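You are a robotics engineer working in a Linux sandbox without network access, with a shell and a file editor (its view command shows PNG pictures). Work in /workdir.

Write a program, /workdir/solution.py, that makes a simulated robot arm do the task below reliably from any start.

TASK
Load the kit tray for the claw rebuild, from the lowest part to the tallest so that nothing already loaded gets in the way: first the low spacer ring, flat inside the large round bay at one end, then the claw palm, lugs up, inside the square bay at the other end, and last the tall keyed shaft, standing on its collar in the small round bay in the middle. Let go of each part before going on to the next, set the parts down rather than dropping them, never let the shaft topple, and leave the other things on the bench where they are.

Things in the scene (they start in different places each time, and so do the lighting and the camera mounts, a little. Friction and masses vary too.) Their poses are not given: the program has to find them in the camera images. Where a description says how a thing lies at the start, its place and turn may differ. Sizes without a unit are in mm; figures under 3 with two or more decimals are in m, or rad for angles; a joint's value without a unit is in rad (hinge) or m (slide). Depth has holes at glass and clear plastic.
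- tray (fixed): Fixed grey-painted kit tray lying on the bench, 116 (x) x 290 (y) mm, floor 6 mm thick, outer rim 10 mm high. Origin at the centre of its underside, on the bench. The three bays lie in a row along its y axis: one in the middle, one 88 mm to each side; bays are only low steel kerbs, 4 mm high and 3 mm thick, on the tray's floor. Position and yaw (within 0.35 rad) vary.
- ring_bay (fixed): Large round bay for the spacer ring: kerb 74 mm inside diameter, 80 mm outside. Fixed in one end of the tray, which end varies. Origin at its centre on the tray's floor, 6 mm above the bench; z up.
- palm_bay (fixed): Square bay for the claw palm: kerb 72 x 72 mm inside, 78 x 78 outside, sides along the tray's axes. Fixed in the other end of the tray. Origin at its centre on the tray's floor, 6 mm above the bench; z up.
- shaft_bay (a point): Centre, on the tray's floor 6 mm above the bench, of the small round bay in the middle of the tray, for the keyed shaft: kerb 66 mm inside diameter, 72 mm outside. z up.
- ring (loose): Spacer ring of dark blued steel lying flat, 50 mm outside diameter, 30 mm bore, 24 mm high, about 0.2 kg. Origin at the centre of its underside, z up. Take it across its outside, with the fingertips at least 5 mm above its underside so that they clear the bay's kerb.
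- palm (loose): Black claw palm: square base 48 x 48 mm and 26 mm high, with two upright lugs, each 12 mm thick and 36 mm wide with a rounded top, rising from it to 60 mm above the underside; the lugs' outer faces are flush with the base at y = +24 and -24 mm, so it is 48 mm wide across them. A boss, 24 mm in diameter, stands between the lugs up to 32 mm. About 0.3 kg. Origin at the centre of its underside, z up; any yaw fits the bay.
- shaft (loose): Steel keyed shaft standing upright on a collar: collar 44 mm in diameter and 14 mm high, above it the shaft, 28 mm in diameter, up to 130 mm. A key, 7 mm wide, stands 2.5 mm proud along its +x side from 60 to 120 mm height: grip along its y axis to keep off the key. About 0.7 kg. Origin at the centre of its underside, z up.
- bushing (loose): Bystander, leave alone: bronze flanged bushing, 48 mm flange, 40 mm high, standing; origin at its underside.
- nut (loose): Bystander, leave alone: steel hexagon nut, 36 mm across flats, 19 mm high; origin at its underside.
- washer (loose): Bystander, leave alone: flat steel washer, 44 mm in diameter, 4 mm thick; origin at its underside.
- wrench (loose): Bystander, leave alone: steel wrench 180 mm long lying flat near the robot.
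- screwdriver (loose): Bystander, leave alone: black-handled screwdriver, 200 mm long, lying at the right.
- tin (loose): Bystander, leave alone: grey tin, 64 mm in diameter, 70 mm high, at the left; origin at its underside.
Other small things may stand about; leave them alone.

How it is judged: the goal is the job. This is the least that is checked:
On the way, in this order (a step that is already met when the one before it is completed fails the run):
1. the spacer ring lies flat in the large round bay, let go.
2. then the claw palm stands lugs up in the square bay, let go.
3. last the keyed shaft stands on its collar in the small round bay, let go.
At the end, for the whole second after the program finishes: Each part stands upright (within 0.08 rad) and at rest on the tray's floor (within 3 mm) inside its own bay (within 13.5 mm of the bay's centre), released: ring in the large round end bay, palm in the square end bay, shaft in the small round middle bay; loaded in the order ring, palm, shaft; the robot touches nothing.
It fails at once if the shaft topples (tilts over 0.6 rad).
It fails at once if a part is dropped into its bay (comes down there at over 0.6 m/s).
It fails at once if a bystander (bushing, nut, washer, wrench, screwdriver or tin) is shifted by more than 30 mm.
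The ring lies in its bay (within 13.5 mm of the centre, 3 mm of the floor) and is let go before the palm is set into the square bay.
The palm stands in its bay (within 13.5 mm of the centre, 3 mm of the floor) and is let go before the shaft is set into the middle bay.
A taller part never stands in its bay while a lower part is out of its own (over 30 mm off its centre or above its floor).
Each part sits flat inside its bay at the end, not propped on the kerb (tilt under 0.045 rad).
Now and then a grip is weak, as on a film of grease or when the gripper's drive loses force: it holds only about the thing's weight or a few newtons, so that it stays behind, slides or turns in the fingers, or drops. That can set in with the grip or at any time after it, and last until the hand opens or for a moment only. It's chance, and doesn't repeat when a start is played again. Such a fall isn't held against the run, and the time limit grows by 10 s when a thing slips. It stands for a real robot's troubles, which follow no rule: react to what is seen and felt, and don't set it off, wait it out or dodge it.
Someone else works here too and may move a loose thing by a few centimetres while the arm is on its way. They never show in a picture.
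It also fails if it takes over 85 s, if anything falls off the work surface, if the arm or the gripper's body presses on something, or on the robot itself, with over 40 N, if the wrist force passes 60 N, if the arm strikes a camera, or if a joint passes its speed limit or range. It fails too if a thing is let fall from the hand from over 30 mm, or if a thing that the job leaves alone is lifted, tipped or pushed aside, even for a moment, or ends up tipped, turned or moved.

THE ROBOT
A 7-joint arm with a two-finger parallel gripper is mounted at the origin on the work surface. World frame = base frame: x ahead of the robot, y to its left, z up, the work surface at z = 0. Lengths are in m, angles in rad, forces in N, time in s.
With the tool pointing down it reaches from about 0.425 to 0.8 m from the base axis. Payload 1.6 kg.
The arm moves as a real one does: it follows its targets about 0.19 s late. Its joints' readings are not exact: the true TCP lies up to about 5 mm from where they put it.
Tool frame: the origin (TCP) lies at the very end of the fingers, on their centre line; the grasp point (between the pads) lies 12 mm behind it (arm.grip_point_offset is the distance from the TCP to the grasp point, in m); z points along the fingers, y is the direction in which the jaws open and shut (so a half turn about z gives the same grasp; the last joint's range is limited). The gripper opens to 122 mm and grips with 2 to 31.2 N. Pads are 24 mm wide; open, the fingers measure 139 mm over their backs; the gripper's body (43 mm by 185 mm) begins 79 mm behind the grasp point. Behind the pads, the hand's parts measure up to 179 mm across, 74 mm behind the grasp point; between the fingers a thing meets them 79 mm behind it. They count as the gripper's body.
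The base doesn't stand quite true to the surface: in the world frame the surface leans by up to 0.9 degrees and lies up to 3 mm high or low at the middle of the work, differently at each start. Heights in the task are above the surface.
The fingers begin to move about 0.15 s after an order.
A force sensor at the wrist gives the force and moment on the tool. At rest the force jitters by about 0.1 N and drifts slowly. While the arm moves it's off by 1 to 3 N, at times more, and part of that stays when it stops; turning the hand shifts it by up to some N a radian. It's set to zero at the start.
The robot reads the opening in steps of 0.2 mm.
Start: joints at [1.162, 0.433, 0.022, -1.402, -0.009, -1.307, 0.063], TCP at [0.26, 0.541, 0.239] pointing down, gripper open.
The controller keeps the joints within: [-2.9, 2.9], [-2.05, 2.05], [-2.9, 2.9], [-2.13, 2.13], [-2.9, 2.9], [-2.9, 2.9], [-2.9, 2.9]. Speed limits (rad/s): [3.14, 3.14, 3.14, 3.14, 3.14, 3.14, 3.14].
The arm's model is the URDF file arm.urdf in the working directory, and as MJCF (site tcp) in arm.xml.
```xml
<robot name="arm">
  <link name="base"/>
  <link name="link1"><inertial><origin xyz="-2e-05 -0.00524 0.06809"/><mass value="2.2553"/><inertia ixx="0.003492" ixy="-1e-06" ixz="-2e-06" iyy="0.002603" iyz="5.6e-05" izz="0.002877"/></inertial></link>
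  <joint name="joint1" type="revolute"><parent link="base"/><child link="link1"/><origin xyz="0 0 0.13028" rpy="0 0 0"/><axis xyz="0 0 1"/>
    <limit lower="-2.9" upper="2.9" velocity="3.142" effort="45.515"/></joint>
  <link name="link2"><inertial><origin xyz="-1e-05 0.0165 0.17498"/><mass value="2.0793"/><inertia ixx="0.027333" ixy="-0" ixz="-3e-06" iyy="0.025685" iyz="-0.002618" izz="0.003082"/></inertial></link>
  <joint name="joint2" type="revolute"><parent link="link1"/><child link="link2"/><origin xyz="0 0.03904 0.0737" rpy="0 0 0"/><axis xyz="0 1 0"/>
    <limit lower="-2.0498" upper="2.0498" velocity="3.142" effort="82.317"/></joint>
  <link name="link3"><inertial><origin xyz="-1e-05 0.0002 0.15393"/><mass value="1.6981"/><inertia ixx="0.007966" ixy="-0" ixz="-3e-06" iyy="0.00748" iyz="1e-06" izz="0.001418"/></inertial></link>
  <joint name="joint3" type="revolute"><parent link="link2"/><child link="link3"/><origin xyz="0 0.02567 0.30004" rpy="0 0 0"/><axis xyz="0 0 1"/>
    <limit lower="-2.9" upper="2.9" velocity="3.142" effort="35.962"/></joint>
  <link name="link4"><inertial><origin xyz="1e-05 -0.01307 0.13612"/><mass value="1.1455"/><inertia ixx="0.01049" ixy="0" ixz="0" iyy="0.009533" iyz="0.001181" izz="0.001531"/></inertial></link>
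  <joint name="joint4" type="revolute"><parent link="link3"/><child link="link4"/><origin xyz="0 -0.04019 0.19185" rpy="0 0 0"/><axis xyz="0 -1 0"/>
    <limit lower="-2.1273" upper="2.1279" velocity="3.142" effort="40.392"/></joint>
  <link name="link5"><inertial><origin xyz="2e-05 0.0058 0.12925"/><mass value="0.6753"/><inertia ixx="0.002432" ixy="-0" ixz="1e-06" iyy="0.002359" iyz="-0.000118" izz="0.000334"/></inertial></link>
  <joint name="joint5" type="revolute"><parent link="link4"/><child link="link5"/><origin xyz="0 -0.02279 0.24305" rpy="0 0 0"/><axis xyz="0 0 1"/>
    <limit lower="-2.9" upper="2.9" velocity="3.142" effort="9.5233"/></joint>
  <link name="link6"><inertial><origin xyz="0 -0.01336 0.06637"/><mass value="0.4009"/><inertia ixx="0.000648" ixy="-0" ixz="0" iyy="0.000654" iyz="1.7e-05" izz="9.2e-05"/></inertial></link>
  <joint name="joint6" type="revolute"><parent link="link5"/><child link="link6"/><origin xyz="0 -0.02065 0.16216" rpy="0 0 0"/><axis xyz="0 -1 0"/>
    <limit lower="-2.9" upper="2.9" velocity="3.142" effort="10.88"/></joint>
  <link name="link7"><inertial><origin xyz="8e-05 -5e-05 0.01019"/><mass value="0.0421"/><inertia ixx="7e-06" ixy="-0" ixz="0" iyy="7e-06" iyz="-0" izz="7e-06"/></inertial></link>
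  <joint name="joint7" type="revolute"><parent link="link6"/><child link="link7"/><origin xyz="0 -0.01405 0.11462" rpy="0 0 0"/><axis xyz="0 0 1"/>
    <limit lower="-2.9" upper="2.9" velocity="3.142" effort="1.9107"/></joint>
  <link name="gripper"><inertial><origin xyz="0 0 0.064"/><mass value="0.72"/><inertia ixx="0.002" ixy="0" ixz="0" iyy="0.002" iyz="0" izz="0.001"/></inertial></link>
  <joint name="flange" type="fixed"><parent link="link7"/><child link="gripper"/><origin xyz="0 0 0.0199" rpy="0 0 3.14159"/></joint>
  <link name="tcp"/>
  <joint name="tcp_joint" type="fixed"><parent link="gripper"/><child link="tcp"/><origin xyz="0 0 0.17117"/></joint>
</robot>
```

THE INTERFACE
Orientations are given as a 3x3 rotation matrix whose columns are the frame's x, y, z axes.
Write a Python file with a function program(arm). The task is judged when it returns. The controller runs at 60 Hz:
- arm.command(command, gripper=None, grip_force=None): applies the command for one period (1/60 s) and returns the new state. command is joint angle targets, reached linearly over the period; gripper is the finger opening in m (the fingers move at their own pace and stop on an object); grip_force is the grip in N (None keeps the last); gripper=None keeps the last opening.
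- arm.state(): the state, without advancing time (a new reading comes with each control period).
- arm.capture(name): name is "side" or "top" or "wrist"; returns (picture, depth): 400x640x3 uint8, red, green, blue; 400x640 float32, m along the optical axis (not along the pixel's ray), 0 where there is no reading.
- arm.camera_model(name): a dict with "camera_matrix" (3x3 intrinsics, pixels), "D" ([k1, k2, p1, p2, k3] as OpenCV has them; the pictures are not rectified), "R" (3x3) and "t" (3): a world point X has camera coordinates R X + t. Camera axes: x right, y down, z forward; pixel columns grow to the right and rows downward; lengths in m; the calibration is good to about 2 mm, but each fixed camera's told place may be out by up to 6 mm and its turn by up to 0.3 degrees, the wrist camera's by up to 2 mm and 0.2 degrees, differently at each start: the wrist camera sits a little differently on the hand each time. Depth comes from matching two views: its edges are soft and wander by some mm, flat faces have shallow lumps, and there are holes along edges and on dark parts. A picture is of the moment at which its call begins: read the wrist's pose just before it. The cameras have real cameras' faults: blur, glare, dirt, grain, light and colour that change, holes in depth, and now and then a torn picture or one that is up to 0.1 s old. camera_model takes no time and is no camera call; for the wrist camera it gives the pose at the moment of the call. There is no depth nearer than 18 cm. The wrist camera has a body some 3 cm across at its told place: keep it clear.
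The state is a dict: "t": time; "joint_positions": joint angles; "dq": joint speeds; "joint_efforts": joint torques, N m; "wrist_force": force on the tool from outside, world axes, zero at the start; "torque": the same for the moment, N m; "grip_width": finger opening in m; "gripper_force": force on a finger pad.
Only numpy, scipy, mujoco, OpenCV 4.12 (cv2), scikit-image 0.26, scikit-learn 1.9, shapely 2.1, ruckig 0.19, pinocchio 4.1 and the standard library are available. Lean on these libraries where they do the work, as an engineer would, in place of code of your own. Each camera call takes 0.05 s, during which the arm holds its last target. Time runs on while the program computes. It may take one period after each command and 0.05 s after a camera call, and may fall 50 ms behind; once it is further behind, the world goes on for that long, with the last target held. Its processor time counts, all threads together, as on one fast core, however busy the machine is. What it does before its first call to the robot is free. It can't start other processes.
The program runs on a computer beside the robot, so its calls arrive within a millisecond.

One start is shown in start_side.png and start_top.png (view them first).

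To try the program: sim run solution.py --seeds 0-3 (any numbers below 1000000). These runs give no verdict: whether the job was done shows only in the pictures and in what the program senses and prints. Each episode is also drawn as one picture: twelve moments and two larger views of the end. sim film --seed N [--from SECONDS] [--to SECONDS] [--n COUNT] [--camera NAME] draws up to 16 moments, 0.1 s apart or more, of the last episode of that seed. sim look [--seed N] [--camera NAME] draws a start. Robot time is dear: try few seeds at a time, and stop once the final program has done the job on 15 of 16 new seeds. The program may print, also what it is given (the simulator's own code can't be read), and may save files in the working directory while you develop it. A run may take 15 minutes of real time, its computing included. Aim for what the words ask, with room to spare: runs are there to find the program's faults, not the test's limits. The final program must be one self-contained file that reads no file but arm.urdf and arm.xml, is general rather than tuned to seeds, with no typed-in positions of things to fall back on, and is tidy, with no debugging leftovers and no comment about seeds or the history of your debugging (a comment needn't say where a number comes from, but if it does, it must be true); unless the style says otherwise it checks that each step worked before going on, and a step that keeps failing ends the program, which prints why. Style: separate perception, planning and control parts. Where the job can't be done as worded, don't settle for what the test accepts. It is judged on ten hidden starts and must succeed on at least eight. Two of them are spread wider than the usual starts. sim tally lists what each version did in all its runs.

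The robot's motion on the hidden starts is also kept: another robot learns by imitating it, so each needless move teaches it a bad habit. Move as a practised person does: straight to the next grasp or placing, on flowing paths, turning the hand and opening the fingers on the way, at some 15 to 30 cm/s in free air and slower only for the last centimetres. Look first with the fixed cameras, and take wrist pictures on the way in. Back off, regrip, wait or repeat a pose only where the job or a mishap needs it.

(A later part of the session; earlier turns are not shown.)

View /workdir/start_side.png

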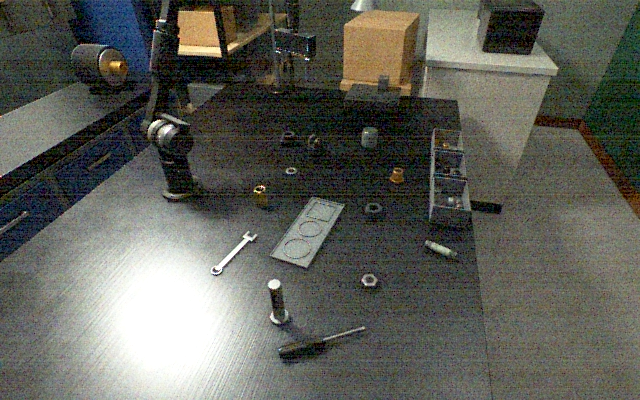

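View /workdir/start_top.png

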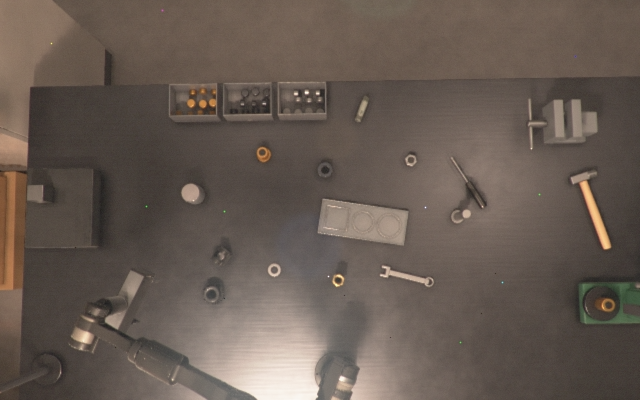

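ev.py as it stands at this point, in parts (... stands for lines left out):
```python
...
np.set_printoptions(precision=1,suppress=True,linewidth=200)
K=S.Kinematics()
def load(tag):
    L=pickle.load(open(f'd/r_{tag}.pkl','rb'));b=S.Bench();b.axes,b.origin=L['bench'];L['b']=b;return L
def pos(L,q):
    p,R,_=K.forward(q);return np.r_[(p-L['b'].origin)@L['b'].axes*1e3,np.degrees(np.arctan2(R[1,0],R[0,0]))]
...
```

```bash
cd /workdir; python3 - <<'E'
s=open('p2.py').read()
s=s.replace("if self.lift.input.current_velocity[0] <= 0:","if self.lift.input.current_velocity[0] <= 1e-3 or at < self.climb_start:")
s=s.replace("self.lift.input.current_velocity[0] <= 1e-3 or at < self.climb_start","self.lift.input.current_velocity[0] < 1e-6 or at < self.climb_start")
open('p2.py','w').write(s)
s=open('devtail.py').read()
s=s.replace("        _pk.dump(","        for k in ('pics','fix'): _L[k]=[(a,b,cv2.imencode('.jpg',c)[1],cv2.imencode('.png',np.clip(d*1e4,0,65535).astype(np.uint16))[1],n) for a,b,c,d,n in _L[k]]\n        _pk.dump(")
open('devtail.py','w').write(s)
s=open('ev.py').read()
s=s.replace("L['b']=b;return L","L['b']=b\n    for k in ('pics','fix'): L[k]=[(a,m,cv2.imdecode(c,1),cv2.imdecode(d,-1).astype(np.float32)/1e4,n) if c.ndim<3 else (a,m,c,d,n) for a,m,c,d,n in L[k]]\n    return L")
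open('ev.py','w').write(s)
E
python3 ev.py 96344; python3 ev.py 96344 2.4 6.4 4; python3 ev.py 42500 | head -12; python3 k2.py 72693 2>&1 | tail -1
```

```bash
cd /workdir; sim film --seed 3 --from 4.2 --to 6.2 --n 12 --camera wrist
```

```text
{'ring': array([674.2, -51.9,   0. ]), 'palm': array([ 592.1, -397.5,   67.6]), 'shaft': array([531.1, 303.5,   0. ])} [498.9 -97.3   2.3]
2.99 0 part ring [664.9 -22.8   0. ] 0.051 0.92 7ms tcp [604.5  41.6 149.4   6.7]  w 79.9
3.24 1 part ring [664.2 -22.4   0. ] 0.051 0.94 11ms tcp [643.2 -10.9 127.4   0.9]  w 79.9
3.49 2 part ring [664.  -22.8   0. ] 0.048 0.90 7ms tcp [661.9 -46.  127.2  -1.9]  w 79.9
3.74 3 part ring [663.9 -22.7   0. ] 0.039 0.90 11ms tcp [666.  -41.4 115.7  -3.1]  w 79.9
3.99 4 part ring [664.2 -22.7   0. ] 0.060 0.89 11ms tcp [665.  -19.3  89.   -3.4]  w 79.9
4.24 5 part ring [663.9 -22.4   0. ] 0.047 0.91 15ms tcp [664.3 -23.   55.9  -4.2]  w 79.9
4.56 5 approach ring False 0.047 0.91 1105ms tcp [663.7 -22.6  17.   -4.3] lvl -2.4 w 79.9
4.91 5 pick ring None 0.047 0.91 1153ms tcp [664.2 -21.7   7.3  -4.2] lvl -2.4 w 50.2
2.41 [542.9 138.  190.9  17.6] [514.2 174.2 217.1  22. ] [-0.8 -1.3  3.2] [1.8 2.1 0.6] 79.9 0.0
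2.48 [553.1 123.2 183.3  15.9] [523.3 159.1 208.8  20.3] [-0.  -0.5  0.1] [-0.3  3.9 -0.1] 79.9 0.0
2.54 [563.4 108.4 175.7  14.2] [532.9 144.2 200.9  18.6] [-1.6 -1.   0.6] [1.9 2.7 0.3] 79.9 0.0
2.61 [573.6  93.6 168.3  12.5] [543.2 129.6 193.4  16.9] [ 0.1 -0.  -2.2] [2.3 2.6 0.8] 79.9 0.0
2.67 [583.9  78.8 160.9  10.8] [553.3 114.9 185.9  15.2] [ 0.9  1.  -2.6] [0.  2.8 0.1] 79.9 0.0
2.74 [594.1  64.  153.6   9.1] [563.5 100.2 178.6  13.5] [0.9 0.5 0.6] [1.2 3.4 0.8] 79.9 0.0
2.81 [604.3  49.1 146.3   7.4] [573.7  85.6 171.2  11.8] [ 0.1  0.1 -0.6] [ 0.8  2.7 -0.2] 79.9 0.0
2.88 [614.6  34.3 138.9   5.7] [583.8  70.9 163.9  10.2] [-0.1 -1.6 -1.7] [0.5 3.3 1.2] 79.9 0.0
2.94 [627.4  15.8 129.8   3.5] [594.1  56.2 156.7   8.5] [-1.3 -0.9 -1.7] [ 1.3  3.4 -0.7] 79.9 0.0
3.06 [642.6  -6.3 120.7   1. ] [612.9  30.8 143.9   5.5] [-1.3 -2.3 -0.8] [-1.8  1.4 -1.1] 79.9 0.0
3.12 [651.9 -20.1 117.8  -0.4] [623.2  17.  137.7   3.9] [-2.6  1.  -1.5] [-1.6  1.5  0.5] 79.9 0.0
3.19 [660.4 -34.4 118.8  -1.2] [633.4   3.1 131.4   2.3] [-1.6 -0.4 -1.8] [-0.3  3.4  0.1] 79.9 0.0
3.31 [664.8 -45.2 122.5  -1.7] [648.9 -21.4 125.9  -0. ] [ 0.9 -1.3 -0.2] [ 1.7  1.  -0.8] 79.9 0.0
3.38 [665.2 -48.5 124.5  -2. ] [654.6 -33.8 125.8  -1. ] [-0.4 -1.2 -0.7] [-2.2  1.1 -0.6] 79.9 0.0
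3.44 [665.1 -48.3 123.2  -2.4] [659.1 -41.2 126.8  -1.5] [-1.4 -0.2  0.3] [-1.1  0.9 -0. ] 79.9 0.0
3.56 [664.9 -42.4 116.   -2.8] [663.1 -47.7 126.7  -2.1] [-0.6 -0.4  0.6] [-1.7  2.9 -0. ] 79.9 0.0
3.62 [664.7 -36.6 109.5  -3.1] [663.7 -47.1 124.1  -2.4] [-0.2 -0.8 -0. ] [-0.7  3.5 -0.6] 79.9 0.0
3.69 [664.6 -29.3 100.4  -3.4] [664.2 -45.1 120.3  -2.7] [ 0.1 -0.2  0. ] [-1.4  4.3 -0.6] 79.9 0.0
3.81 [664.3 -23.7  90.5  -3.8] [667.4 -36.8 110.7  -3.2] [1.3 0.8 0.1] [2.4 2.  0. ] 79.9 0.0
3.88 [664.1 -22.6  84.6  -4. ] [667.3 -30.9 103.4  -3.3] [-0.5  0.3 -0.3] [ 1.4  0.8 -0.6] 79.9 0.0
3.94 [663.9 -22.7  74.6  -4.3] [665.8 -25.   96.1  -3.4] [-0.4  0.8  0.6] [ 1.2  3.3 -0.1] 79.9 0.0
4.06 [664.  -22.7  59.7  -4.3] [664.9 -16.   83.4  -3.4] [ 0.3 -0.1  0.7] [13.4  2.5 -0.7] 79.9 0.0
4.12 [664.2 -22.7  49.7  -4.3] [664.9 -18.4  75.5  -3.7] [ 0.6 -0.3  0.2] [ 0.4  2.5 -0.2] 79.9 0.0
4.19 [664.2 -22.7  37.3  -4.3] [664.5 -21.   65.9  -4. ] [ 0.7  0.6 -1.1] [ 0.3  3.  -0.2] 79.9 0.0
4.31 [664.1 -22.6  23.1  -4.3] [664.1 -24.2  48.6  -4.4] [ 0.5 -0.8  0. ] [ 2.2  4.3 -0.5] 79.9 0.0
4.38 [663.9 -22.4  15.4  -4.3] [664.1 -24.8  39.5  -4.4] [ 0.1 -1.   0.1] [-1.3  2.7 -1. ] 79.9 0.0
4.44 [663.9 -22.4  10.6  -4.3] [664.2 -23.7  29.9  -4.4] [-0.8 -0.1  0.1] [ 2.   1.5 -0.4] 79.9 0.0
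4.51 [663.9 -22.4   7.8  -4.3] [663.8 -23.   21.7  -4.3] [-0.1  0.3 -1.1] [1.3 3.3 0.2] 79.9 0.0
4.58 [663.9 -22.4   6.6  -4.3] [663.8 -22.5  15.7  -4.3] [-0.3  0.3 -0.1] [ 0.9  2.3 -0.6] 79.9 0.0
4.64 [663.9 -22.4   6.6  -4.3] [663.8 -22.1  11.6  -4.2] [-0.8  0.5 -0.3] [ 1.5  2.5 -0.3] 79.9 0.0
4.71 [663.9 -22.4   6.6  -4.3] [663.9 -21.8   9.2  -4.2] [ 0.2  0.1 -0.6] [1.7 3.7 0.9] 79.9 0.0
4.78 [663.9 -22.4   6.6  -4.3] [664.1 -21.6   8.1  -4.2] [-0.5 -0.2 -0.6] [ 0.7  3.3 -0.2] 73.3 0.0
4.84 [663.9 -22.4   6.6  -4.3] [664.2 -21.6   7.6  -4.2] [-0.4  0.1 -0.6] [ 0.8  2.6 -0.6] 61.8 0.0
4.91 [663.9 -22.4   6.6  -4.3] [664.2 -21.7   7.3  -4.2] [-0.6  0.2  0.4] [-3.5  3.3  0.4] 50.2 31.4
4.97 [663.9 -22.4   6.9  -4.3] [664.2 -21.7   7.3  -4.2] [-0.4 -0.2  0.5] [-1.4  4.3 -0.4] 49.7 31.0
5.04 [663.9 -22.4   9.   -4.3] [664.2 -21.7   7.3  -4.2] [-0.3 -0.1  0.4] [0.2 4.6 0.7] 49.7 31.0
5.11 [663.9 -22.4  12.6  -4.3] [664.2 -21.6   7.3  -4. ] [-0.3 -0.8 -0.1] [2.4 3.8 9.1] 48.8 26.4
5.17 [663.9 -22.4  18.2  -4.3] [664.1 -21.6   7.2  -4.3] [-0.2 -1.3 -0.1] [ 0.4  2.2 -0.9] 48.5 24.5
5.24 [663.9 -22.4  26.5  -4.3] [662.9 -21.5   7.3  -4.5] [ 1.1 -1.1  0. ] [  6.2 -11.6   0.2] 48.5 24.4
5.31 [663.7 -22.4  37.7  -4.3] [659.1 -21.5   7.8  -4.4] [ 0.6 -0.6 -3.7] [3.9 3.2 0.1] 48.5 24.4
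5.38 [662.3 -22.3  50.1  -4.6] [655.8 -21.9  13.   -4.4] [ 0.5 -0.1 -3.1] [ 2.6  2.8 -1.1] 48.5 24.4
5.44 [658.6 -22.   61.7  -5.3] [656.9 -22.   24.3  -4.4] [-0.7  0.   0.1] [ 5.4  6.8 -0.6] 38.2 0.0
5.51 [652.2 -21.8  70.3  -6.6] [661.8 -22.   38.9  -4.4] [ 1.  -0.4 -1.6] [ 3.4 -8.4  0.4] 13.3 0.0
5.58 [644.1 -21.7  75.1  -7.9] [659.4 -21.9  52.3  -5.1] [ 0.6 -0.5 -0.1] [ 2.4  3.5 -0.8] 3.2 0.0
5.64 [635.6 -21.6  76.5  -8.9] [656.6 -21.8  64.1  -6. ] [ 0.1 -0.9  0.9] [0.6 2.7 1.3] 0.7 0.0
5.71 [627.9 -21.5  76.6  -9.3] [652.6 -21.6  71.9  -7.1] [-0.8  1.4  3.2] [1.1 0.1 0.6] 0.5 0.0
5.78 [622.  -21.4  76.6  -9.3] [642.7 -21.5  75.3  -8. ] [ 0.8 -1.   0.1] [ 0.7  2.7 -0.9] 0.5 0.0
5.84 [619.1 -21.3  76.6  -9.3] [633.2 -21.4  76.7  -8.5] [-1.5 -1.  -0.5] [ 1.3  7.9 -0.4] 0.5 0.0
5.91 [619.3 -21.2  76.6  -9.2] [627.9 -21.3  77.7  -8.9] [-1.7  0.1 -0.1] [-0.6  3.2 -0.7] 0.5 0.0
5.97 [622.4 -21.2  76.6  -9.1] [623.7 -21.1  77.8  -9. ] [-0.   0.3 -0.3] [-0.1  6.4 -0.4] 0.5 0.0
6.04 [627.2 -21.1  76.6  -9. ] [622.3 -20.9  77.6  -9.1] [-0.8 -0.5  0.1] [ 0.5  6.5 -0.2] 0.5 0.0
6.11 [632.6 -21.   76.6  -9. ] [623.  -20.6  77.4  -9. ] [ 0.1 -0.3 -0. ] [ 1.5  1.1 -0.6] 0.5 0.0
6.17 [637.4 -20.9  76.6  -8.9] [623.3 -20.6  78.8  -9.1] [-2.4 -0.9  0.3] [ 3.  17.3  0.9] 0.5 0.0
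6.24 [640.5 -20.8  76.6  -8.8] [629.2 -20.7  80.6  -9.1] [-1.4  0.3  0.6] [ 0.1  0.9 -0.1] 0.5 0.0
6.31 [641.6 -20.7  76.6  -8.7] [635.5 -20.9  80.5  -9. ] [-0.1  0.4 -0.6] [ 0.6 -4.5  0.1] 0.5 0.0
6.38 [641.7 -20.7  76.6  -8.7] [638.2 -20.9  79.9  -8.9] [-0.6  0.1 -0.9] [ 0.2  4.9 -1. ] 0.5 0.0
{'ring': array([596.1, -32.6,   0. ]), 'palm': array([491.1, 422.4, 110.6]), 'shaft': array([ 477. , -232.5,    0. ])} [489.4  95.5 -17. ]
2.80 0 part ring [589.8 -32.4   0. ] 0.043 0.88 7ms tcp [533.7  66.4 146.1   8.2]  w 79.9
3.05 1 part ring [605.9 -41.4   0. ] 0.047 0.87 7ms tcp [567.7  10.4 121.8   1.8]  w 79.9
3.30 2 part ring [605.6 -40.8   0. ] 0.044 0.91 16ms tcp [583.4 -31.2 100.1  -2.2]  w 79.9
3.55 3 part ring [605.4 -40.7   0. ] 0.037 0.90 12ms tcp [597.  -30.2  96.8  -2.2]  w 79.9
3.80 4 part ring [605.5 -40.7   0. ] 0.039 0.89 14ms tcp [606.5 -38.2  79.1  -3.1]  w 79.9
4.05 5 part ring [605.5 -40.5   0. ] 0.047 0.90 15ms tcp [606.  -39.8  42.8  -3.3]  w 79.9
4.35 5 approach ring False 0.047 0.90 989ms tcp [605.4 -40.4  14.2  -3.4] lvl -3.0 w 79.9
4.72 5 pick ring None 0.047 0.90 1044ms tcp [605.7 -40.3   6.5  -3.5] lvl -3.0 w 49.0
5.92 6 tray_pose  [482.7  96.8 -16. ] 0.034 0.28 55ms tcp [562.6  71.9  78.1   5.5]  w 49.0
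6.17 7 tray_pose  [482.4  97.2 -16. ] 0.029 0.36 35ms tcp [536.1 134.5  78.3  10.1]  w 49.0
6.42 8 tray_pose  [482.5  97.  -16. ] 0.016 0.51 55ms tcp [514.8 176.3  78.1  13. ]  w 49.0
IndexError: list index out of range
```

```text
picture: /workdir/pics/part_0_3.png
```

View /workdir/pics/part_0_3.png

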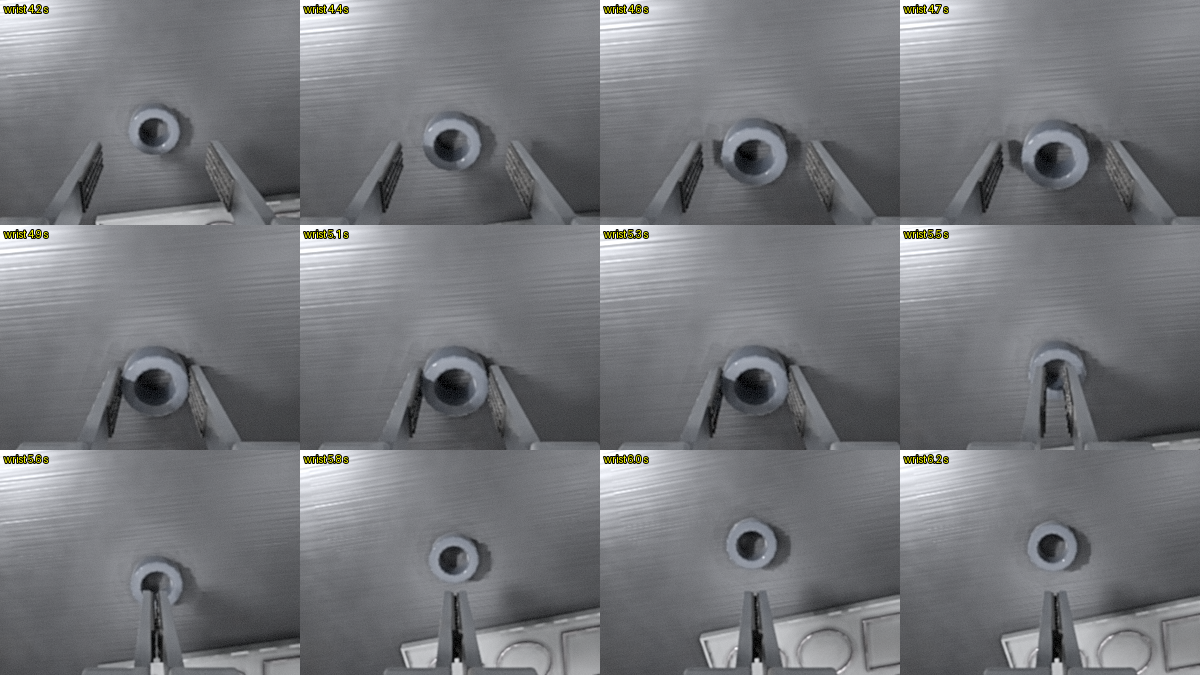

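```bash
cd /workdir; python3 - <<'E'
s=open('p1.py').read()
def rep(a,b):
    global s
    assert s.count(a)==1,(s.count(a),a)
    s=s.replace(a,b)
a=s.index('@dataclass(frozen');b=s.index('class Failure')
s=s[:a]+'''@dataclass(frozen=True)
class Part:
    name: str
    shape: Callable      # height of its upper surface over its own x, y
    height: float
    radius: float        # of the circle round its footprint
    bay: float           # its bay's place along the tray's y axis
    grip_width: float
    grip_height: float   # of the fingertips above its underside
    carry_height: float  # of its underside above the bench
    carry_speed: float
    misfit: float        # the worst match that is still taken to be this part


RING = Part("ring", ring_shape, height=0.024, radius=0.025, bay=BAY_PITCH, grip_width=0.050,
            grip_height=0.009, carry_height=0.052, carry_speed=0.25, misfit=0.32)
PALM = Part("palm", palm_shape, height=0.060, radius=0.034, bay=-BAY_PITCH, grip_width=0.048,
            grip_height=0.014, carry_height=0.047, carry_speed=0.25, misfit=0.17)
SHAFT = Part("shaft", shaft_shape, height=0.130, radius=0.022, bay=0.0, grip_width=0.028,
             grip_height=0.066, carry_height=0.030, carry_speed=0.18, misfit=0.32)
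PARTS = (RING, PALM, SHAFT)
SHAFT_WEIGHT = 6.9


'''+s[b:]
rep('''    return tray[:2] + turned([0, part.bay], tray[2])
''','''    return tray[:2] + turned([0, part.bay], tray[2])


def floor_under(xy, tray):
    return TRAY_FLOOR * (tray_inset(*np.moveaxis(to_local(xy, tray), -1, 0)) > 0)


def is_seated(part, pose, tray):
    """Whether a part at this pose is well inside its bay's kerb."""
    offset = to_local(pose[:2], tray) - [0, part.bay]
    if part is PALM:
        turn = pose[2] - tray[2]
        if abs(offset).max() + 0.024 * (abs(np.cos(turn)) + abs(np.sin(turn))) > 0.034:
            return False
    return np.hypot(*offset) < 0.008
''')
rep("from ruckig import ControlInterface, InputParameter, OutputParameter, Ruckig, Synchronization","from ruckig import (ControlInterface, InputParameter, OutputParameter, Ruckig, RuckigError,\n                    Synchronization)")
a=s.index('    def candidates');b=s.index('    def tray(self)')
s=s[:a]+'''    def part(self, part, tray):
        """The best match of the part among the separate things on the bench, or None."""
        grid = Grid(self.grid.corner, self.grid.value - floor_under(self.grid.places(), tray).astype(np.float32),
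                    self.grid.weight)
        _, _, stats, centres = cv2.connectedComponentsWithStats(
            grid.above(0.4 * part.height).astype(np.uint8))
        found = []
        for stat, centre in zip(stats[1:], centres[1:]):
            place = grid.corner + centre[::-1] * CELL
            span = max(stat[cv2.CC_STAT_WIDTH], stat[cv2.CC_STAT_HEIGHT]) * CELL
            if 0.7 * part.grip_width < span < 0.2 and PART_REACH[0] < np.hypot(*place) < PART_REACH[1]:
                near = grid.around(place, part.radius + 0.012 + span / 2)
                found.append(match_part(near, part, FAR_TEMPLATES))
        return min(filter(None, found), key=lambda m: m.misfit, default=None)

'''+s[b:]
rep('''    def _raised(self, height):
        return (self.grid.value > height) & (self.grid.weight > 0.2)

''','')
s=s.replace("self._raised(","self.grid.above(")
rep('''    def places(self):''','''    def above(self, height):
        return (self.value > height) & (self.weight > 0.2)

    def places(self):''')
rep('''        peaks = cv2.dilate(self.grid.value * (self.grid.weight > 0.2), np.ones((3, 3), np.uint8))
        raised = self.grid.above(0.011)[::3, ::3]
''','''        solid = cv2.morphologyEx(self.grid.above(0.012).astype(np.uint8), cv2.MORPH_OPEN, np.ones((3, 3)))
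        peaks = cv2.dilate(self.grid.value * solid, np.ones((3, 3)))
        raised = solid[::3, ::3] > 0
''')
rep('def obstacles(self, known):','def obstacles(self, known, tray):')
rep('''        return points
''' if False else '''> part.radius + 0.008]
        return points
''','''> part.radius + 0.008]
        return points[(tray_inset(*to_local(points[:, :2], tray).T) < -0.006) | (points[:, 2] > 0.022)]
''')
open('p1.py','w').write(s)

s=open('p2.py').read()
a=s.index('    def part(self');b=s.index('    def key_evidence')
s=s[:a]+'''    def part(self, part, near, reach):
        """The pose of the part, if it stands upright within reach of the given place."""
        half = np.full(2, reach + part.radius + 0.01)
        points = self._points(near, half, part.height + 0.03)
        points[:, 2] -= floor_under(points[:, :2], self.tray)
        found = match_part(Grid.of_heights(points, near, half, 0.0012), part, NEAR_TEMPLATES)
        return found.pose if found and found.misfit < part.misfit else None

    def tray_pose(self, first):
        """The tray's pose, if enough of it shows. The first time, its ends are checked as well."""
        reach, turns = (0.03, np.linspace(-0.07, 0.07, 5)) if first else (0.02, np.linspace(-0.03, 0.03, 3))
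        half = NEAR_TRAY.extent(self.tray[2]) + reach + 0.01
        points = self._points(self.tray[:2], half, TRAY_RIM + 0.003)
        grid = Grid.of_heights(points, self.tray[:2], half, 0.0012)
        found = match(grid, NEAR_TRAY, self.tray[2] + turns, min_seen=0.2)
        if found and first:
            near = grid.around(found.pose[:2], NEAR_TRAY.extent(found.pose[2]) + 0.008)
            swapped = match(near, NEAR_TRAY, [found.pose[2] + np.pi], min_seen=0.2)
            if swapped and swapped.misfit < 0.8 * found.misfit:
                found = swapped
        return found.pose if found and found.misfit < 0.08 else None

    def hang(self, part, hand_pose, hand_z):
        """How far the held part reaches below the fingertips, if its front wall is far enough to show."""
        points = self.view.points(hand_pose[:2], np.full(2, 0.04), hand_z)
        x, y = to_local(points[:, :2], hand_pose).T
        clear = points[:, 2] - self.bench_level(hand_pose[:2]) > TRAY_RIM + 0.003
        front = clear & (abs(y) < 0.008) & (x > 0.01) & (x < part.radius + 0.01)
        if front.sum() < 60:
            return None
        wall = front & (x > np.percentile(x[front], 95) - 0.0025)
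        return hand_z - np.percentile(points[wall, 2], 8)

'''+s[b:]
a=s.index('FINGER_GAP = ');b=s.index('# ======================================================================================\n# Control')
s=s[:a]+'''FINGER_GAP = 0.015    # between each open finger and the part
SIDE_MARGIN = 0.022
OVER_MARGIN = 0.018
MAX_TWIST = 2.3       # of the hand's yaw from the arm's own direction


def hand_boxes(part, hang=None):
    """The hand, open for the part or with it hanging below the fingertips, as rounded boxes.

    Each row is (centre x, half x, half y, rounding, underside), from the TCP, with z up.
    """
    opening = part.grip_width + (2 * FINGER_GAP if hang is None else 0)
    boxes = [(0, 0.014, opening / 2 + 0.010, 0, 0),  # fingers
             (0, 0.025, 0.095, 0, 0.080),            # body
             (0.06, 0.045, 0.030, 0, 0.125)]         # camera
    if hang is not None:
        boxes.append((0, 0, 0, part.radius, -hang))
    return np.array(boxes)


def outline(part, pose):
    """Points round a part's footprint."""
    angles = np.arange(16) * np.pi / 8
    points = np.c_[np.cos(angles), np.sin(angles)]
    points *= 0.024 / abs(points).max(1, keepdims=True) if part is PALM else part.radius
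    return pose[:2] + turned(points, pose[2])


class Planner:
    """Chooses hand turns, routes and heights that keep clear of what stands on the bench."""

    def __init__(self, obstacles, poses, tray):
        self.obstacles, self.poses, self.tray = obstacles, poses, tray

    def _points(self, low, high, ignore):
        points = [self.obstacles]
        for part, pose in self.poses.items():
            if part is not ignore:
                top = floor_under(pose[:2], self.tray) + part.height
                points.append(np.insert(outline(part, pose), 2, top, axis=1))
        points = np.vstack(points)
        return points[((points[:, :2] > low - 0.14) & (points[:, :2] < high + 0.14)).all(1)]

    @staticmethod
    def _gaps(points, poses, boxes):
        """Level distance from each box at each pose to each point: [box, pose, point]."""
        dx, dy = (points[:, k] - poses[:, k, None] for k in (0, 1))
        c, s = np.cos(poses[:, 2:]), np.sin(poses[:, 2:])
        x, y = c * dx + s * dy, abs(c * dy - s * dx)
        return np.array([np.sqrt(np.maximum(abs(x - mid) - half_x, 0) ** 2 + np.maximum(y - half_y, 0) ** 2)
                         - rounding for mid, half_x, half_y, rounding, _ in boxes])

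    def heights(self, start, goal, boxes, ignore):
        """TCP heights needed to set off from start, and to pass over all of the way to goal."""
        length = np.hypot(*(goal - start)[:2])
        share = np.linspace(0, 1, 6 + int(length / 0.04))
        poses = start + share[:, None] * (goal - start)
        points = self._points(poses[:, :2].min(0), poses[:, :2].max(0), ignore)
        tops = np.where(self._gaps(points, poses, boxes) < SIDE_MARGIN, points[:, 2], 0)
        needed = (tops.max(2, initial=TRAY_RIM) - boxes[:, 4:]).max(0) + OVER_MARGIN
        return (needed - 0.6 * share * length).max() - OVER_MARGIN / 2, needed.max()

    def detour(self, start, goal, boxes, ignore, low):
        """A pose to steer by and the height of that route, if going round beats lifting over."""
        def rate(*route):
            legs = list(zip(route, route[1:]))
            height = max(low, *(self.heights(a, b, boxes, ignore)[1] for a, b in legs))
            return sum(np.hypot(*(b - a)[:2]) for a, b in legs) + 4 * height, height

        (best_cost, best_height), best = rate(start, goal), None
        way = goal - start
        if best_height > low + 0.01 and np.hypot(*way[:2]) > 0.05:
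            aside = np.r_[-way[1], way[0], 0] / np.hypot(*way[:2])
            for share, offset in product((0.25, 0.5, 0.8), (-0.15, -0.1, -0.05, 0.05, 0.1, 0.15)):
                via = start + share * way + offset * aside
                if 0.44 < np.hypot(*via[:2]) < 0.78:
                    cost, height = rate(start, via, goal)
                    if cost < best_cost:
                        best, best_cost, best_height = via, cost, height
        return best, best_height

    def _best_yaw(self, part, place, z, yaws, costs):
        """Of the given yaws, the cheapest once tight spots and the wrist's range are counted in."""
        boxes, points = hand_boxes(part), self._points(place, place, part)
        gaps = self._gaps(points, np.c_[np.tile(place, (len(yaws), 1)), yaws], boxes)
        in_the_way = points[:, 2] > z + boxes[:, 4, None, None] - 0.012
        room = np.where(in_the_way, gaps, 1).min(axis=(0, 2), initial=1)
        twist = abs(yaws - np.arctan2(place[1], place[0]))
        costs = (costs + 30 * np.maximum(0.035 - room, 0) + 600 * np.maximum(0.012 - room, 0)
                 + np.maximum(twist - 1.4, 0) + 100 * (twist > MAX_TWIST))
        return yaws[costs.argmin()]

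    def grasp(self, part, key_evidence, present_yaw):
        """The hand's pose and height for taking the part: across the palm's lugs, off the shaft's key."""
        pose = self.poses[part]
        if part is PALM:
            yaws = present_yaw + wrap(pose[2] - present_yaw, np.pi) + np.pi * np.arange(-1, 2)
        else:
            yaws = present_yaw + np.linspace(-2.0, 2.0, 41)
        costs = 0.6 * abs(yaws - present_yaw)
        if part is SHAFT:
            chance = softmax(10 * key_evidence)
            costs += 8 * np.minimum(np.sin(yaws[:, None] - KEY_ANGLES) ** 2, 0.6) @ chance
        z = floor_under(pose[:2], self.tray) + part.grip_height
        grasp = np.r_[pose[:2], self._best_yaw(part, pose[:2], z, yaws, costs)]
        _, half_x, half_y, _, _ = hand_boxes(part)[0]
        tips = grasp[:2] + turned(list(product((-half_x, half_x), (-half_y, half_y))), grasp[2])
        over_tray = tray_inset(*to_local(tips, self.tray).T).max() > -0.006
        return grasp, max(z, (TRAY_RIM + 0.003) * over_tray)

    def placing(self, part, present_yaw):
        """The hand's pose for setting the part down; the palm goes in square to its bay."""
        if part is PALM:
            yaws = present_yaw + wrap(self.tray[2] - present_yaw, np.pi / 2) + np.pi / 2 * np.arange(-1, 2)
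        else:
            yaws = present_yaw + np.linspace(-1.6, 1.6, 33)
        bay = bay_centre(self.tray, part)
        return np.r_[bay, self._best_yaw(part, bay, TRAY_FLOOR + part.grip_height, yaws, abs(yaws - present_yaw))]


'''+s[b:]
rep('''        self.generator.update(self.input, self.output)
        self.output.pass_to_input(self.input)
''','''        try:
            self.generator.update(self.input, self.output)
        except RuckigError:  # a numerical corner case: coast for one period and plan afresh
            self.input.current_position = list(self.position + PERIOD * self.velocity)
            self.input.current_acceleration = [0.0] * len(self.position)
            self.generator.reset()
            return
        self.output.pass_to_input(self.input)
''')
rep('''    def reset(self, position):''','''    @property
    def velocity(self):
        return np.array(self.input.current_velocity)

    def reset(self, position):''')
a=s.index('    @property\n    def push');b=s.index('    def step(self')
s=s[:a]+'''    def force(self, periods):
        """The mean force on the hand over the last few periods."""
        return np.mean(list(self.forces)[-periods:], axis=0)

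    @property
    def earlier_force(self):
        """The mean force on the hand a moment ago."""
        return np.mean(list(self.forces)[:10], axis=0)

    def head_for(self, pose, speed=TRAVEL_SPEED):
        if not np.array_equal(pose, self.heading):
            self.heading = pose.copy()
            way = abs(pose[:2] - self.across.position[:2])
            speed *= way.max() / np.hypot(*way) if way.max() > 0.01 else 1
            self.across.aim(pose, [speed, speed, 1.5])

    def head_for_height(self, z):
        self.lift.aim([z], [CLIMB_SPEED])

    def sink_to(self, z, slow_at, creep):
        """Go down to z, slowing to the creeping speed by the height slow_at."""
        at = self.lift.position[0]
        if at - z > 0.004:
            self.lift.run_at([-np.clip(4 * (at - slow_at), creep, 0.15)])
        else:
            self.lift.aim([z], [max(creep, abs(self.lift.velocity[0]))])

    def hold_height(self):
        """Stop going up or down at once, where the hand really is."""
        self.lift.reset([self.z])

    def stop(self):
        self.heading = self.across.position
        self.across.reset(self.heading)
        self.hold_height()

'''+s[b:]
rep("self.heading, self.climb_start = self.pose.copy(), self.z","self.heading = self.pose.copy()")
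rep('''    def look(self):
        """A wrist picture.''','''    def wait(self, seconds):
        self.run_until(lambda: False, seconds)

    def has_in_view(self, point):
        model = self.arm.camera_model("wrist")
        x, y, depth = model["R"] @ (self.bench.origin + self.bench.axes @ point) + model["t"]
        return abs(x) < 0.72 * depth and -0.44 * depth < y < 0.35 * depth

    def look(self):
        """A wrist picture.''')
a=s.index('LOOK_INTERVAL = ')
s=s[:a]+'''LOOK_INTERVAL = 0.25
LOOK_RANGE = 0.17
STEADY = 0.05       # drift at which a late picture is still good to 5 mm
LINED_UP = 0.007
GLIDE_SPEED = 0.11
TOUCH_FORCE = 3.5
BUMP_FORCE = 12.0
ATTEMPTS = 5


class NotSeen(Mishap):
    """The wrist camera cannot find what it came for."""


@dataclass
class Goal:
    """Where the hand is going. Heights are of the TCP above the bench."""
    pose: np.ndarray
    z: float            # at the end, unless something is touched first
    slow_at: float      # where it has slowed to the creeping speed
    creep: float
    gate: float         # kept until the place is confirmed and the hand lined up with it
    hover: float        # on the way there
    confirmed: bool = False
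    cancelled: bool = False


@dataclass
class Grip:
    """What is known of the part in the hand."""
    hang: float         # of its underside below the fingertips
    taken_at: float     # the hand's height as it closed
    empty_force: float  # the upward force before it bore any weight
    lifted: bool = False


def survey(arm, bench=None):
    shots = {name: (arm.camera_model(name), [arm.capture(name) for _ in range(count)])
             for name, count in (("top", 3), ("side", 1))}
    return Survey(shots, bench)


class Task:
    def __init__(self, arm, kinematics):
        self.arm = arm
        scene = survey(arm)
        tray, poses = scene.tray(), {}
        for part in PARTS:
            found = scene.part(part, tray)
            if found is None:
                raise Failure(f"the {part.name} is not to be seen")
            poses[part] = found.pose
        self.planner = Planner(scene.obstacles(poses, tray), poses, tray)
        self.hand = Hand(arm, kinematics, scene.bench)
        self.levels = deque([0.0], maxlen=5)
        self.key_evidence = np.zeros(len(KEY_ANGLES))
        self.tray_confirmed = False
        self.last_look = -np.inf
        self.grip = None

    def run(self):
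        for part in PARTS:
            self.load(part)
        self.hand.run_until(lambda: self.hand.lift.time_left == 0, 2.0)

    def load(self, part):
        for attempt in range(ATTEMPTS):
            try:
                if self.pick(part, first=attempt == 0):
                    self.place(part)
                self.check_placed(part)
                print(f"{self.hand.time:.1f} s: the {part.name} is in its bay")
                return
            except Mishap as mishap:
                print(f"{self.hand.time:.1f} s: {part.name}: {mishap}")
                self.recover(part, mishap)
        raise Failure(f"the {part.name} could not be loaded in {ATTEMPTS} attempts")

    # ---- Looking

    @property
    def level(self):
        """How high the bench lies, by the arm's own readings, in the last few wrist pictures."""
        return float(np.median(self.levels))

    @property
    def height(self):
        return self.hand.z - self.level

    def look(self):
        """A wrist picture, or None if too little of the bench shows in it."""
        self.last_look = self.hand.time
        close = CloseView(self.hand.look(), self.planner.tray)
        if close.plane is None:
            return None
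        self.levels.append(close.bench_level(self.hand.pose[:2]))
        return close

    def look_due(self):
        return self.hand.time - self.last_look >= LOOK_INTERVAL

    def near(self, goal):
        return np.hypot(*(goal.pose - self.hand.pose)[:2]) < LOOK_RANGE

    def update_tray(self, close):
        seen = close.tray_pose(first=not self.tray_confirmed)
        if seen is not None:
            self.planner.tray = seen
            self.tray_confirmed = self.tray_confirmed or self.hand.drift < STEADY
        return seen is not None

    # ---- Moving

    def yaw_on_arrival(self, place):
        """The yaw that the hand would have at this place if its wrist did not turn."""
        x, y, yaw = self.hand.across.position
        return yaw + np.arctan2(place[1], place[0]) - np.arctan2(y, x)

    def boxes(self, part):
        return hand_boxes(part, self.grip.hang if self.grip else None)

    def approach(self, part, goal, watch):
        """Fly to the goal and down to its height, calling watch() on the way.

        Returns whether the way down ended by touching something.
        """
        hand, planner = self.hand, self.planner
        speed, via, via_height = TRAVEL_SPEED, None, 0.0
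        if self.grip:
            speed = part.carry_speed
            via, via_height = planner.detour(hand.across.position, goal.pose, self.boxes(part), part, goal.hover)
        deadline, waiting_since = hand.time + 15, hand.time
        while hand.time < deadline and not goal.cancelled:
            at, z = hand.across.position, hand.lift.position[0] - self.level
            miss = np.hypot(*(goal.pose - at)[:2]) + 0.03 * abs(goal.pose[2] - at[2])
            take_off, cruise = planner.heights(at, goal.pose, self.boxes(part), part)
            if via is not None and cruise > via_height and np.hypot(*(via - at)[:2]) > 0.02:
                take_off, cruise = planner.heights(at, via, self.boxes(part), part)
            else:
                via = None
            if not self.grip:
                take_off = max(take_off, goal.gate - 0.015 - 0.6 * miss)
            elif part is SHAFT and not self.grip.lifted:
                take_off = np.inf  # were it to stay behind, the fingers would pull it over
            if z >= take_off or miss < LINED_UP:
                hand.head_for(goal.pose if via is None else via, speed)

            descending = goal.confirmed and miss < LINED_UP
            if descending:
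                hand.sink_to(self.level + goal.z, self.level + goal.slow_at, goal.creep)
            else:
                glide = goal.gate + max(GLIDE_SPEED * hand.across.time_left, 0.4 * miss)
                hand.head_for_height(self.level + max(cruise, min(glide, goal.hover)))
            hand.step()

            if descending and self.touches(goal):
                return True
            if descending and abs(z - goal.z) < 0.0005:
                return False
            if descending or miss >= LINED_UP:
                waiting_since = hand.time
            elif hand.time - waiting_since > 1.3:
                raise NotSeen("the wrist camera does not see the place clearly")
            watch(descending)
        if not goal.cancelled:
            raise Mishap("the hand does not get there")
        return False

    def touches(self, goal):
        """Stop on a push from below. Well above the goal it counts only if it lasts."""
        hand = self.hand
        before, expected = hand.earlier_force[2], self.height < goal.slow_at + 0.008
        if hand.force(2)[2] - before < (TOUCH_FORCE if expected else 1.7 * TOUCH_FORCE):
            return False
        hand.hold_height()
        if not expected:
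            hand.wait(0.12)
        return expected or hand.force(4)[2] - before > TOUCH_FORCE

    def rise_to(self, height, until):
        self.hand.head_for_height(self.level + height)
        self.hand.run_until(lambda: self.height > until, 3.0)

    # ---- The steps

    def pick(self, part, first):
        """Take the part. Returns False if, after a mishap, it turns out to be in its bay already."""
        hand, planner = self.hand, self.planner
        place = planner.poses[part][:2]
        top = floor_under(place, planner.tray) + part.height
        pose, z = planner.grasp(part, self.key_evidence, self.yaw_on_arrival(place))
        goal = Goal(pose, z, slow_at=z, creep=0.04, gate=top + 0.035, hover=max(top + 0.075, self.height))
        reach = 0.06 if first else 0.11

        def watch(_):
            nonlocal reach
            if not (self.look_due() and self.near(goal) and self.height > top + 0.02
                    and hand.has_in_view(np.r_[goal.pose[:2], top])):
                return
            close = self.look()
            seen = close and close.part(part, goal.pose[:2], reach)
            if seen is None:
                if self.height > goal.gate - 0.005:
                    goal.confirmed, goal.gate, reach = False, top + 0.06, 0.11
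                return
            if part is SHAFT:
                self.key_evidence += close.key_evidence(seen[:2], floor_under(seen[:2], planner.tray))
            planner.poses[part], reach = seen, 0.06
            goal.confirmed = hand.drift < STEADY or np.hypot(*(seen - goal.pose)[:2]) < 0.003
            goal.cancelled = goal.confirmed and self.tray_confirmed and is_seated(part, seen, planner.tray)
            goal.pose, goal.z = planner.grasp(part, self.key_evidence, goal.pose[2])
            goal.slow_at = goal.z

        hand.opening = part.grip_width + 2 * FINGER_GAP
        if self.approach(part, goal, watch) and self.height > goal.z + 0.005:
            raise Mishap("the fingers met something on the way down")
        if goal.cancelled:
            return False

        hand.opening = 0.0
        hand.run_until(lambda: hand.state["gripper_force"] > 0.8 * GRIP_FORCE, 0.9)
        width = hand.state["grip_width"]
        if hand.state["gripper_force"] < 0.5 * GRIP_FORCE:
            raise Mishap("the fingers do not close firmly")
        if abs(width - part.grip_width) > 0.004:
            raise Mishap(f"the grip is {1000 * width:.0f} mm wide")
        if part is SHAFT and first and width > part.grip_width + 0.001:
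            self.key_evidence = np.sin(KEY_ANGLES - goal.pose[2]) ** 2
            raise Mishap("a finger is on the key")
        hang = self.height - floor_under(goal.pose[:2], planner.tray)
        self.grip = Grip(hang, taken_at=hand.z, empty_force=hand.earlier_force[2])
        return True

    def place(self, part):
        hand, planner, grip = self.hand, self.planner, self.grip
        pose = planner.placing(part, self.yaw_on_arrival(bay_centre(planner.tray, part)))
        firm_hang, carry = grip.hang, part.carry_height + grip.hang
        goal = Goal(pose, z=TRAY_FLOOR + grip.hang - 0.005, slow_at=TRAY_FLOOR + grip.hang + 0.003,
                    creep=0.022, gate=carry, hover=carry, confirmed=self.tray_confirmed)

        def watch(descending):
            self.feel_grip(part, descending)
            if not self.look_due() or self.height < carry - 0.012 or not (self.near(goal) or part is SHAFT):
                return
            close = self.look()
            if close is None:
                return
            hang = close.hang(part, hand.pose, hand.z)
            if hang is not None and hang > grip.hang + 0.006:
                grip.hang, goal.slow_at = hang, TRAY_FLOOR + hang + 0.005
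                clear_of_tray = tray_inset(*to_local(hand.across.position[:2], planner.tray)) < -0.03
                if part is SHAFT and clear_of_tray:
                    raise Mishap("it is sliding in the fingers")
                goal.gate = goal.hover = carry + (hang - firm_hang) * (part is not SHAFT)
            if self.near(goal) and self.update_tray(close):
                bay = bay_centre(planner.tray, part)
                goal.confirmed = hand.drift < STEADY or np.hypot(*(bay - goal.pose[:2])) < 0.003
                goal.pose = np.r_[bay, goal.pose[2]]

        self.approach(part, goal, watch)
        self.release(part)

    def feel_grip(self, part, descending):
        """Raise a Mishap if the fingers or the wrist say that the carry has gone wrong."""
        hand, grip = self.hand, self.grip
        if hand.state["grip_width"] < part.grip_width - 0.005:
            raise Mishap("it slipped out of the fingers")
        if descending:
            return
        if grip.lifted and np.hypot(*(hand.force(3) - hand.earlier_force)[:2]) > BUMP_FORCE:
            raise Mishap("it ran into something")
        grip.lifted = grip.lifted or hand.z > grip.taken_at + 0.012
        if part is SHAFT and grip.lifted:
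            if grip.empty_force - hand.force(6)[2] < 0.3 * SHAFT_WEIGHT:
                raise Mishap("its weight is not on the hand")

    def release(self, part):
        hand = self.hand
        self.planner.poses[part] = hand.pose
        self.grip = None
        hand.opening = part.grip_width + 2 * FINGER_GAP
        hand.run_until(lambda: hand.state["gripper_force"] < 0.5
                       and hand.state["grip_width"] > part.grip_width + 0.004, 1.0)

    def check_placed(self, part):
        """Lift the fingers clear and make sure, on the way up, that the part stands in its bay."""
        planner, top = self.planner, TRAY_FLOOR + part.height
        self.rise_to(top + 0.065, until=top + 0.025)
        problem = "it does not stand in its bay"
        for _ in range(3):
            close = self.look()
            seen = close and close.part(part, bay_centre(planner.tray, part), 0.03)
            if seen is not None:
                planner.poses[part] = seen
                if not is_seated(part, seen, planner.tray):
                    self.update_tray(close)
                if is_seated(part, seen, planner.tray):
                    return
                problem = "it stands off the middle of its bay"
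            self.hand.wait(0.1)
        raise Mishap(problem)

    # ---- Putting things right

    def recover(self, part, mishap):
        """Leave the part standing free, with the open hand above it and its place roughly known."""
        hand, planner = self.hand, self.planner
        where = hand.pose
        hand.stop()
        if self.grip:
            hand.wait(0.25)
            if hand.state["grip_width"] > 0.6 * part.grip_width or hand.state["gripper_force"] > 3:
                self.set_down(part)
            else:
                planner.poses[part], self.grip = where, None
            self.key_evidence *= 0.3
        elif isinstance(mishap, NotSeen):
            self.search(part)
        if hand.opening == 0:
            hand.opening = part.grip_width + 2 * FINGER_GAP
            if self.height < part.height + TRAY_FLOOR + 0.01:
                hand.run_until(lambda: hand.state["grip_width"] > part.grip_width + 0.006, 1.0)
        top = floor_under(planner.poses[part][:2], planner.tray) + part.height
        self.rise_to(max(top + 0.075, self.height), until=top + 0.025)

    def set_down(self, part):
        """Lower the held part where it is until it stands, and let go."""
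        pose = self.hand.across.position
        z = floor_under(pose[:2], self.planner.tray) + part.grip_height - 0.003
        goal = Goal(pose, z, slow_at=z + 0.02, creep=0.035, gate=self.height, hover=self.height, confirmed=True)
        self.approach(part, goal, lambda _: None)
        self.release(part)

    def search(self, part):
        """Swing the arm out of the way and look for the part with the fixed cameras."""
        hand, planner = self.hand, self.planner
        self.rise_to(0.22, until=0.16)
        x, y, yaw = hand.across.position
        swing = 0.6 if y < 0.2 else -0.6
        hand.head_for(np.r_[turned([x, y], swing), yaw + swing])
        hand.run_until(lambda: hand.across.time_left == 0, 5.0)
        hand.wait(0.2)
        found = survey(self.arm, hand.bench).part(part, planner.tray)
        if found is None or found.misfit > part.misfit:
            raise Failure(f"the {part.name} is not standing upright anywhere in sight")
        planner.poses[part] = found.pose


def program(arm):
    kinematics = Kinematics()
    try:
        Task(arm, kinematics).run()
    except Failure as failure:
        print(f"Stopped: {failure}")
'''
open('p2.py','w').write(s)
s=open('p1.py').read()
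rep("from typing","from itertools import product\nfrom typing")
open('p1.py','w').write(s)
s=open('devtail.py').read()
s=s.replace("'slide'","'hang'").replace("self.poses.items()},self.tray.copy()","self.planner.poses.items()},self.planner.tray.copy()").replace("'check_placed')","'check_placed','recover')")
open('devtail.py','w').write(s)
E
cat p1.py p2.py > solution.py
cat > t2.py <<'E'
from ev import *
import glob,time
from solution import *
for f in sorted(glob.glob('d/g_*.pkl')):
    o=pickle.load(open(f,'rb'));s=Survey({n:(o[n+'_m'],o[n][:3 if n=='top' else 1]) for n in('top','side')});tr=s.tray();ms={p:s.part(p,tr) for p in PARTS};po={p:m.pose for p,m in ms.items()}
    pl=Planner(s.obstacles(po,tr),po,tr);out=[]
    for p in PARTS:
        g,z=pl.grasp(p,np.zeros(36),np.arctan2(po[p][1],po[p][0]));b=bay_centre(tr,p);e=pl.placing(p,g[2]+np.arctan2(b[1],b[0])-np.arctan2(g[1],g[0]));t=time.time()
        low=p.carry_height+p.grip_height;via,h=pl.detour(g,e,hand_boxes(p,p.grip_height),p,low)
        out.append('%s %.2f r%.2f tw%+.1f z%.0f via%d +%2.0f %2.0fms rb%.2f|'%(p.name,ms[p].misfit,np.hypot(*g[:2]),g[2]-np.arctan2(g[1],g[0]),z*1e3,via is not None,(h-low)*1e3,(time.time()-t)*1e3,np.hypot(*b)));po[p]=e
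    print(f[-9:-4],*out,len(pl.obstacles))
for tag in ['10128','52763']:
    L=load(tag);tray=L['init'][1]
    for t,i,n,p,r,m,dt,x in L['ev']:
        if n=='tray_pose':
            q=pos(L,L['pics'][i][0]['joint_positions']);w=L['pics'][i][0]['grip_width'];part=SHAFT if w<.04 else PALM if w<.048 else RING
            c=CloseView(view(L,i),x[0]+[0,0,np.pi]);r2=c.tray_pose(True);h=c.hang(part,np.r_[q[:2]/1e3,np.radians(q[3])],q[2]/1e3)
            print(part.name,h and round(h*1e3,1),r is not None and r2 is not None and abs(wrap(r2[2]-r[2]))<.1,end='; ')
E
python3 t2.py
```

```text
00189 ring 0.11 r0.64 tw+0.0 z9 via0 + 0  1ms rb0.49| palm 0.05 r0.66 tw+0.1 z14 via0 + 1  1ms rb0.44| shaft 0.09 r0.65 tw+0.0 z66 via1 + 0 19ms rb0.46| 1550
04525 ring 0.06 r0.64 tw+0.0 z9 via0 + 0  1ms rb0.55| palm 0.05 r0.65 tw-0.1 z14 via0 + 0  1ms rb0.52| shaft 0.09 r0.58 tw+0.0 z66 via1 + 0 13ms rb0.53| 1458
06306 ring 0.09 r0.70 tw+0.0 z9 via0 + 0  1ms rb0.48| palm 0.06 r0.70 tw+0.9 z14 via0 + 0  1ms rb0.44| shaft 0.07 r0.62 tw+0.0 z66 via1 + 0 16ms rb0.45| 1548
08297 ring 0.08 r0.66 tw+0.4 z9 via0 + 0  1ms rb0.48| palm 0.07 r0.59 tw+1.2 z14 via0 + 0  1ms rb0.51| shaft 0.11 r0.70 tw+0.0 z66 via1 + 0 22ms rb0.49| 1623
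49529 ring 0.08 r0.60 tw+0.0 z9 via0 + 0  1ms rb0.55| palm 0.09 r0.65 tw+1.2 z14 via0 + 1  1ms rb0.46| shaft 0.11 r0.53 tw+0.0 z66 via1 + 0 12ms rb0.50| 1520
49716 ring 0.08 r0.64 tw+0.0 z9 via0 + 0  1ms rb0.43| palm 0.07 r0.62 tw+0.8 z14 via1 + 7 15ms rb0.51| shaft 0.10 r0.59 tw+0.0 z66 via0 + 0  1ms rb0.46| 1535
50070 ring 0.06 r0.56 tw+0.0 z9 via0 + 0  1ms rb0.47| palm 0.04 r0.63 tw+0.3 z14 via0 + 1  1ms rb0.46| shaft 0.08 r0.61 tw+0.0 z66 via1 + 0 15ms rb0.46| 1500
50184 ring 0.13 r0.68 tw+0.0 z9 via0 + 0  1ms rb0.50| palm 0.04 r0.71 tw-1.4 z14 via0 + 0  1ms rb0.54| shaft 0.10 r0.61 tw+0.0 z66 via1 + 0 15ms rb0.51| 1491
20711 ring 0.04 r0.58 tw+0.0 z9 via0 + 0  1ms rb0.46| palm 0.10 r0.68 tw+0.8 z14 via0 + 0  1ms rb0.47| shaft 0.09 r0.60 tw+0.0 z66 via1 + 0 16ms rb0.46| 1515
27199 ring 0.18 r0.58 tw+0.0 z9 via0 + 0  1ms rb0.54| palm 0.09 r0.66 tw-0.0 z14 via0 + 1  1ms rb0.55| shaft 0.10 r0.50 tw+0.0 z66 via1 + 0 15ms rb0.54| 1542
31963 ring 0.09 r0.51 tw+0.0 z9 via0 + 0  1ms rb0.51| palm 0.05 r0.57 tw-0.2 z14 via0 + 1  1ms rb0.45| shaft 0.05 r0.72 tw+0.0 z66 via0 + 0  1ms rb0.48| 1492
33103 ring 0.13 r0.56 tw+0.0 z9 via0 + 0  1ms rb0.51| palm 0.03 r0.45 tw-0.3 z14 via0 + 0  1ms rb0.45| shaft 0.06 r0.59 tw+0.0 z66 via0 + 0  1ms rb0.47| 1487
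39093 ring 0.08 r0.66 tw+0.0 z9 via0 + 0  1ms rb0.56| palm 0.06 r0.69 tw+0.6 z14 via0 + 0  1ms rb0.63| shaft 0.08 r0.62 tw+0.0 z66 via1 + 0 18ms rb0.59| 1540
63783 ring 0.14 r0.68 tw+0.0 z9 via0 + 7  1ms rb0.49| palm 0.07 r0.65 tw+0.2 z14 via0 + 0  1ms rb0.53| shaft 0.04 r0.54 tw+0.0 z66 via0 +18 15ms rb0.51| 1543
65806 ring 0.10 r0.65 tw+0.0 z9 via0 + 0  1ms rb0.47| palm 0.05 r0.71 tw+1.2 z14 via0 + 0  1ms rb0.54| shaft 0.08 r0.64 tw+0.0 z66 via0 +54 18ms rb0.50| 1576
67518 ring 0.11 r0.68 tw+0.0 z9 via0 + 0  1ms rb0.49| palm 0.03 r0.54 tw+1.2 z14 via0 + 1  1ms rb0.48| shaft 0.17 r0.62 tw+0.0 z66 via1 + 0 18ms rb0.48| 1575
69794 ring 0.08 r0.61 tw+0.9 z9 via0 + 7  1ms rb0.49| palm 0.07 r0.60 tw-1.4 z14 via0 + 0  1ms rb0.46| shaft 0.05 r0.63 tw+0.0 z66 via1 + 0 18ms rb0.46| 1480
72693 ring 0.07 r0.63 tw+0.0 z9 via0 + 0  1ms rb0.51| palm 0.04 r0.68 tw+0.1 z14 via0 + 0  1ms rb0.47| shaft 0.06 r0.67 tw+0.0 z66 via1 + 0 19ms rb0.48| 1576
78466 ring 0.05 r0.56 tw+0.0 z9 via0 + 0  1ms rb0.47| palm 0.02 r0.69 tw+0.2 z14 via0 + 0  1ms rb0.53| shaft 0.09 r0.58 tw+0.0 z66 via0 +54 16ms rb0.49| 1541
96884 ring 0.08 r0.64 tw+0.0 z9 via0 + 0  1ms rb0.48| palm 0.03 r0.68 tw-1.0 z14 via0 + 0  1ms rb0.45| shaft 0.12 r0.67 tw+0.0 z66 via1 + 0 18ms rb0.46| 1472
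ring None True; ring None True; ring None True; ring None True; palm None True; palm None True; palm None True; palm None True; shaft 64.1 True; shaft 64.3 True; shaft 64.3 True; shaft 64.7 True; shaft 64.4 True; shaft 64.6 True; ring None True; ring None True; ring None True; ring None True; palm None True; palm None True; palm None True; palm None True; shaft 64.3 False; shaft 64.2 True; shaft 64.8 True; shaft 63.8 True;
```

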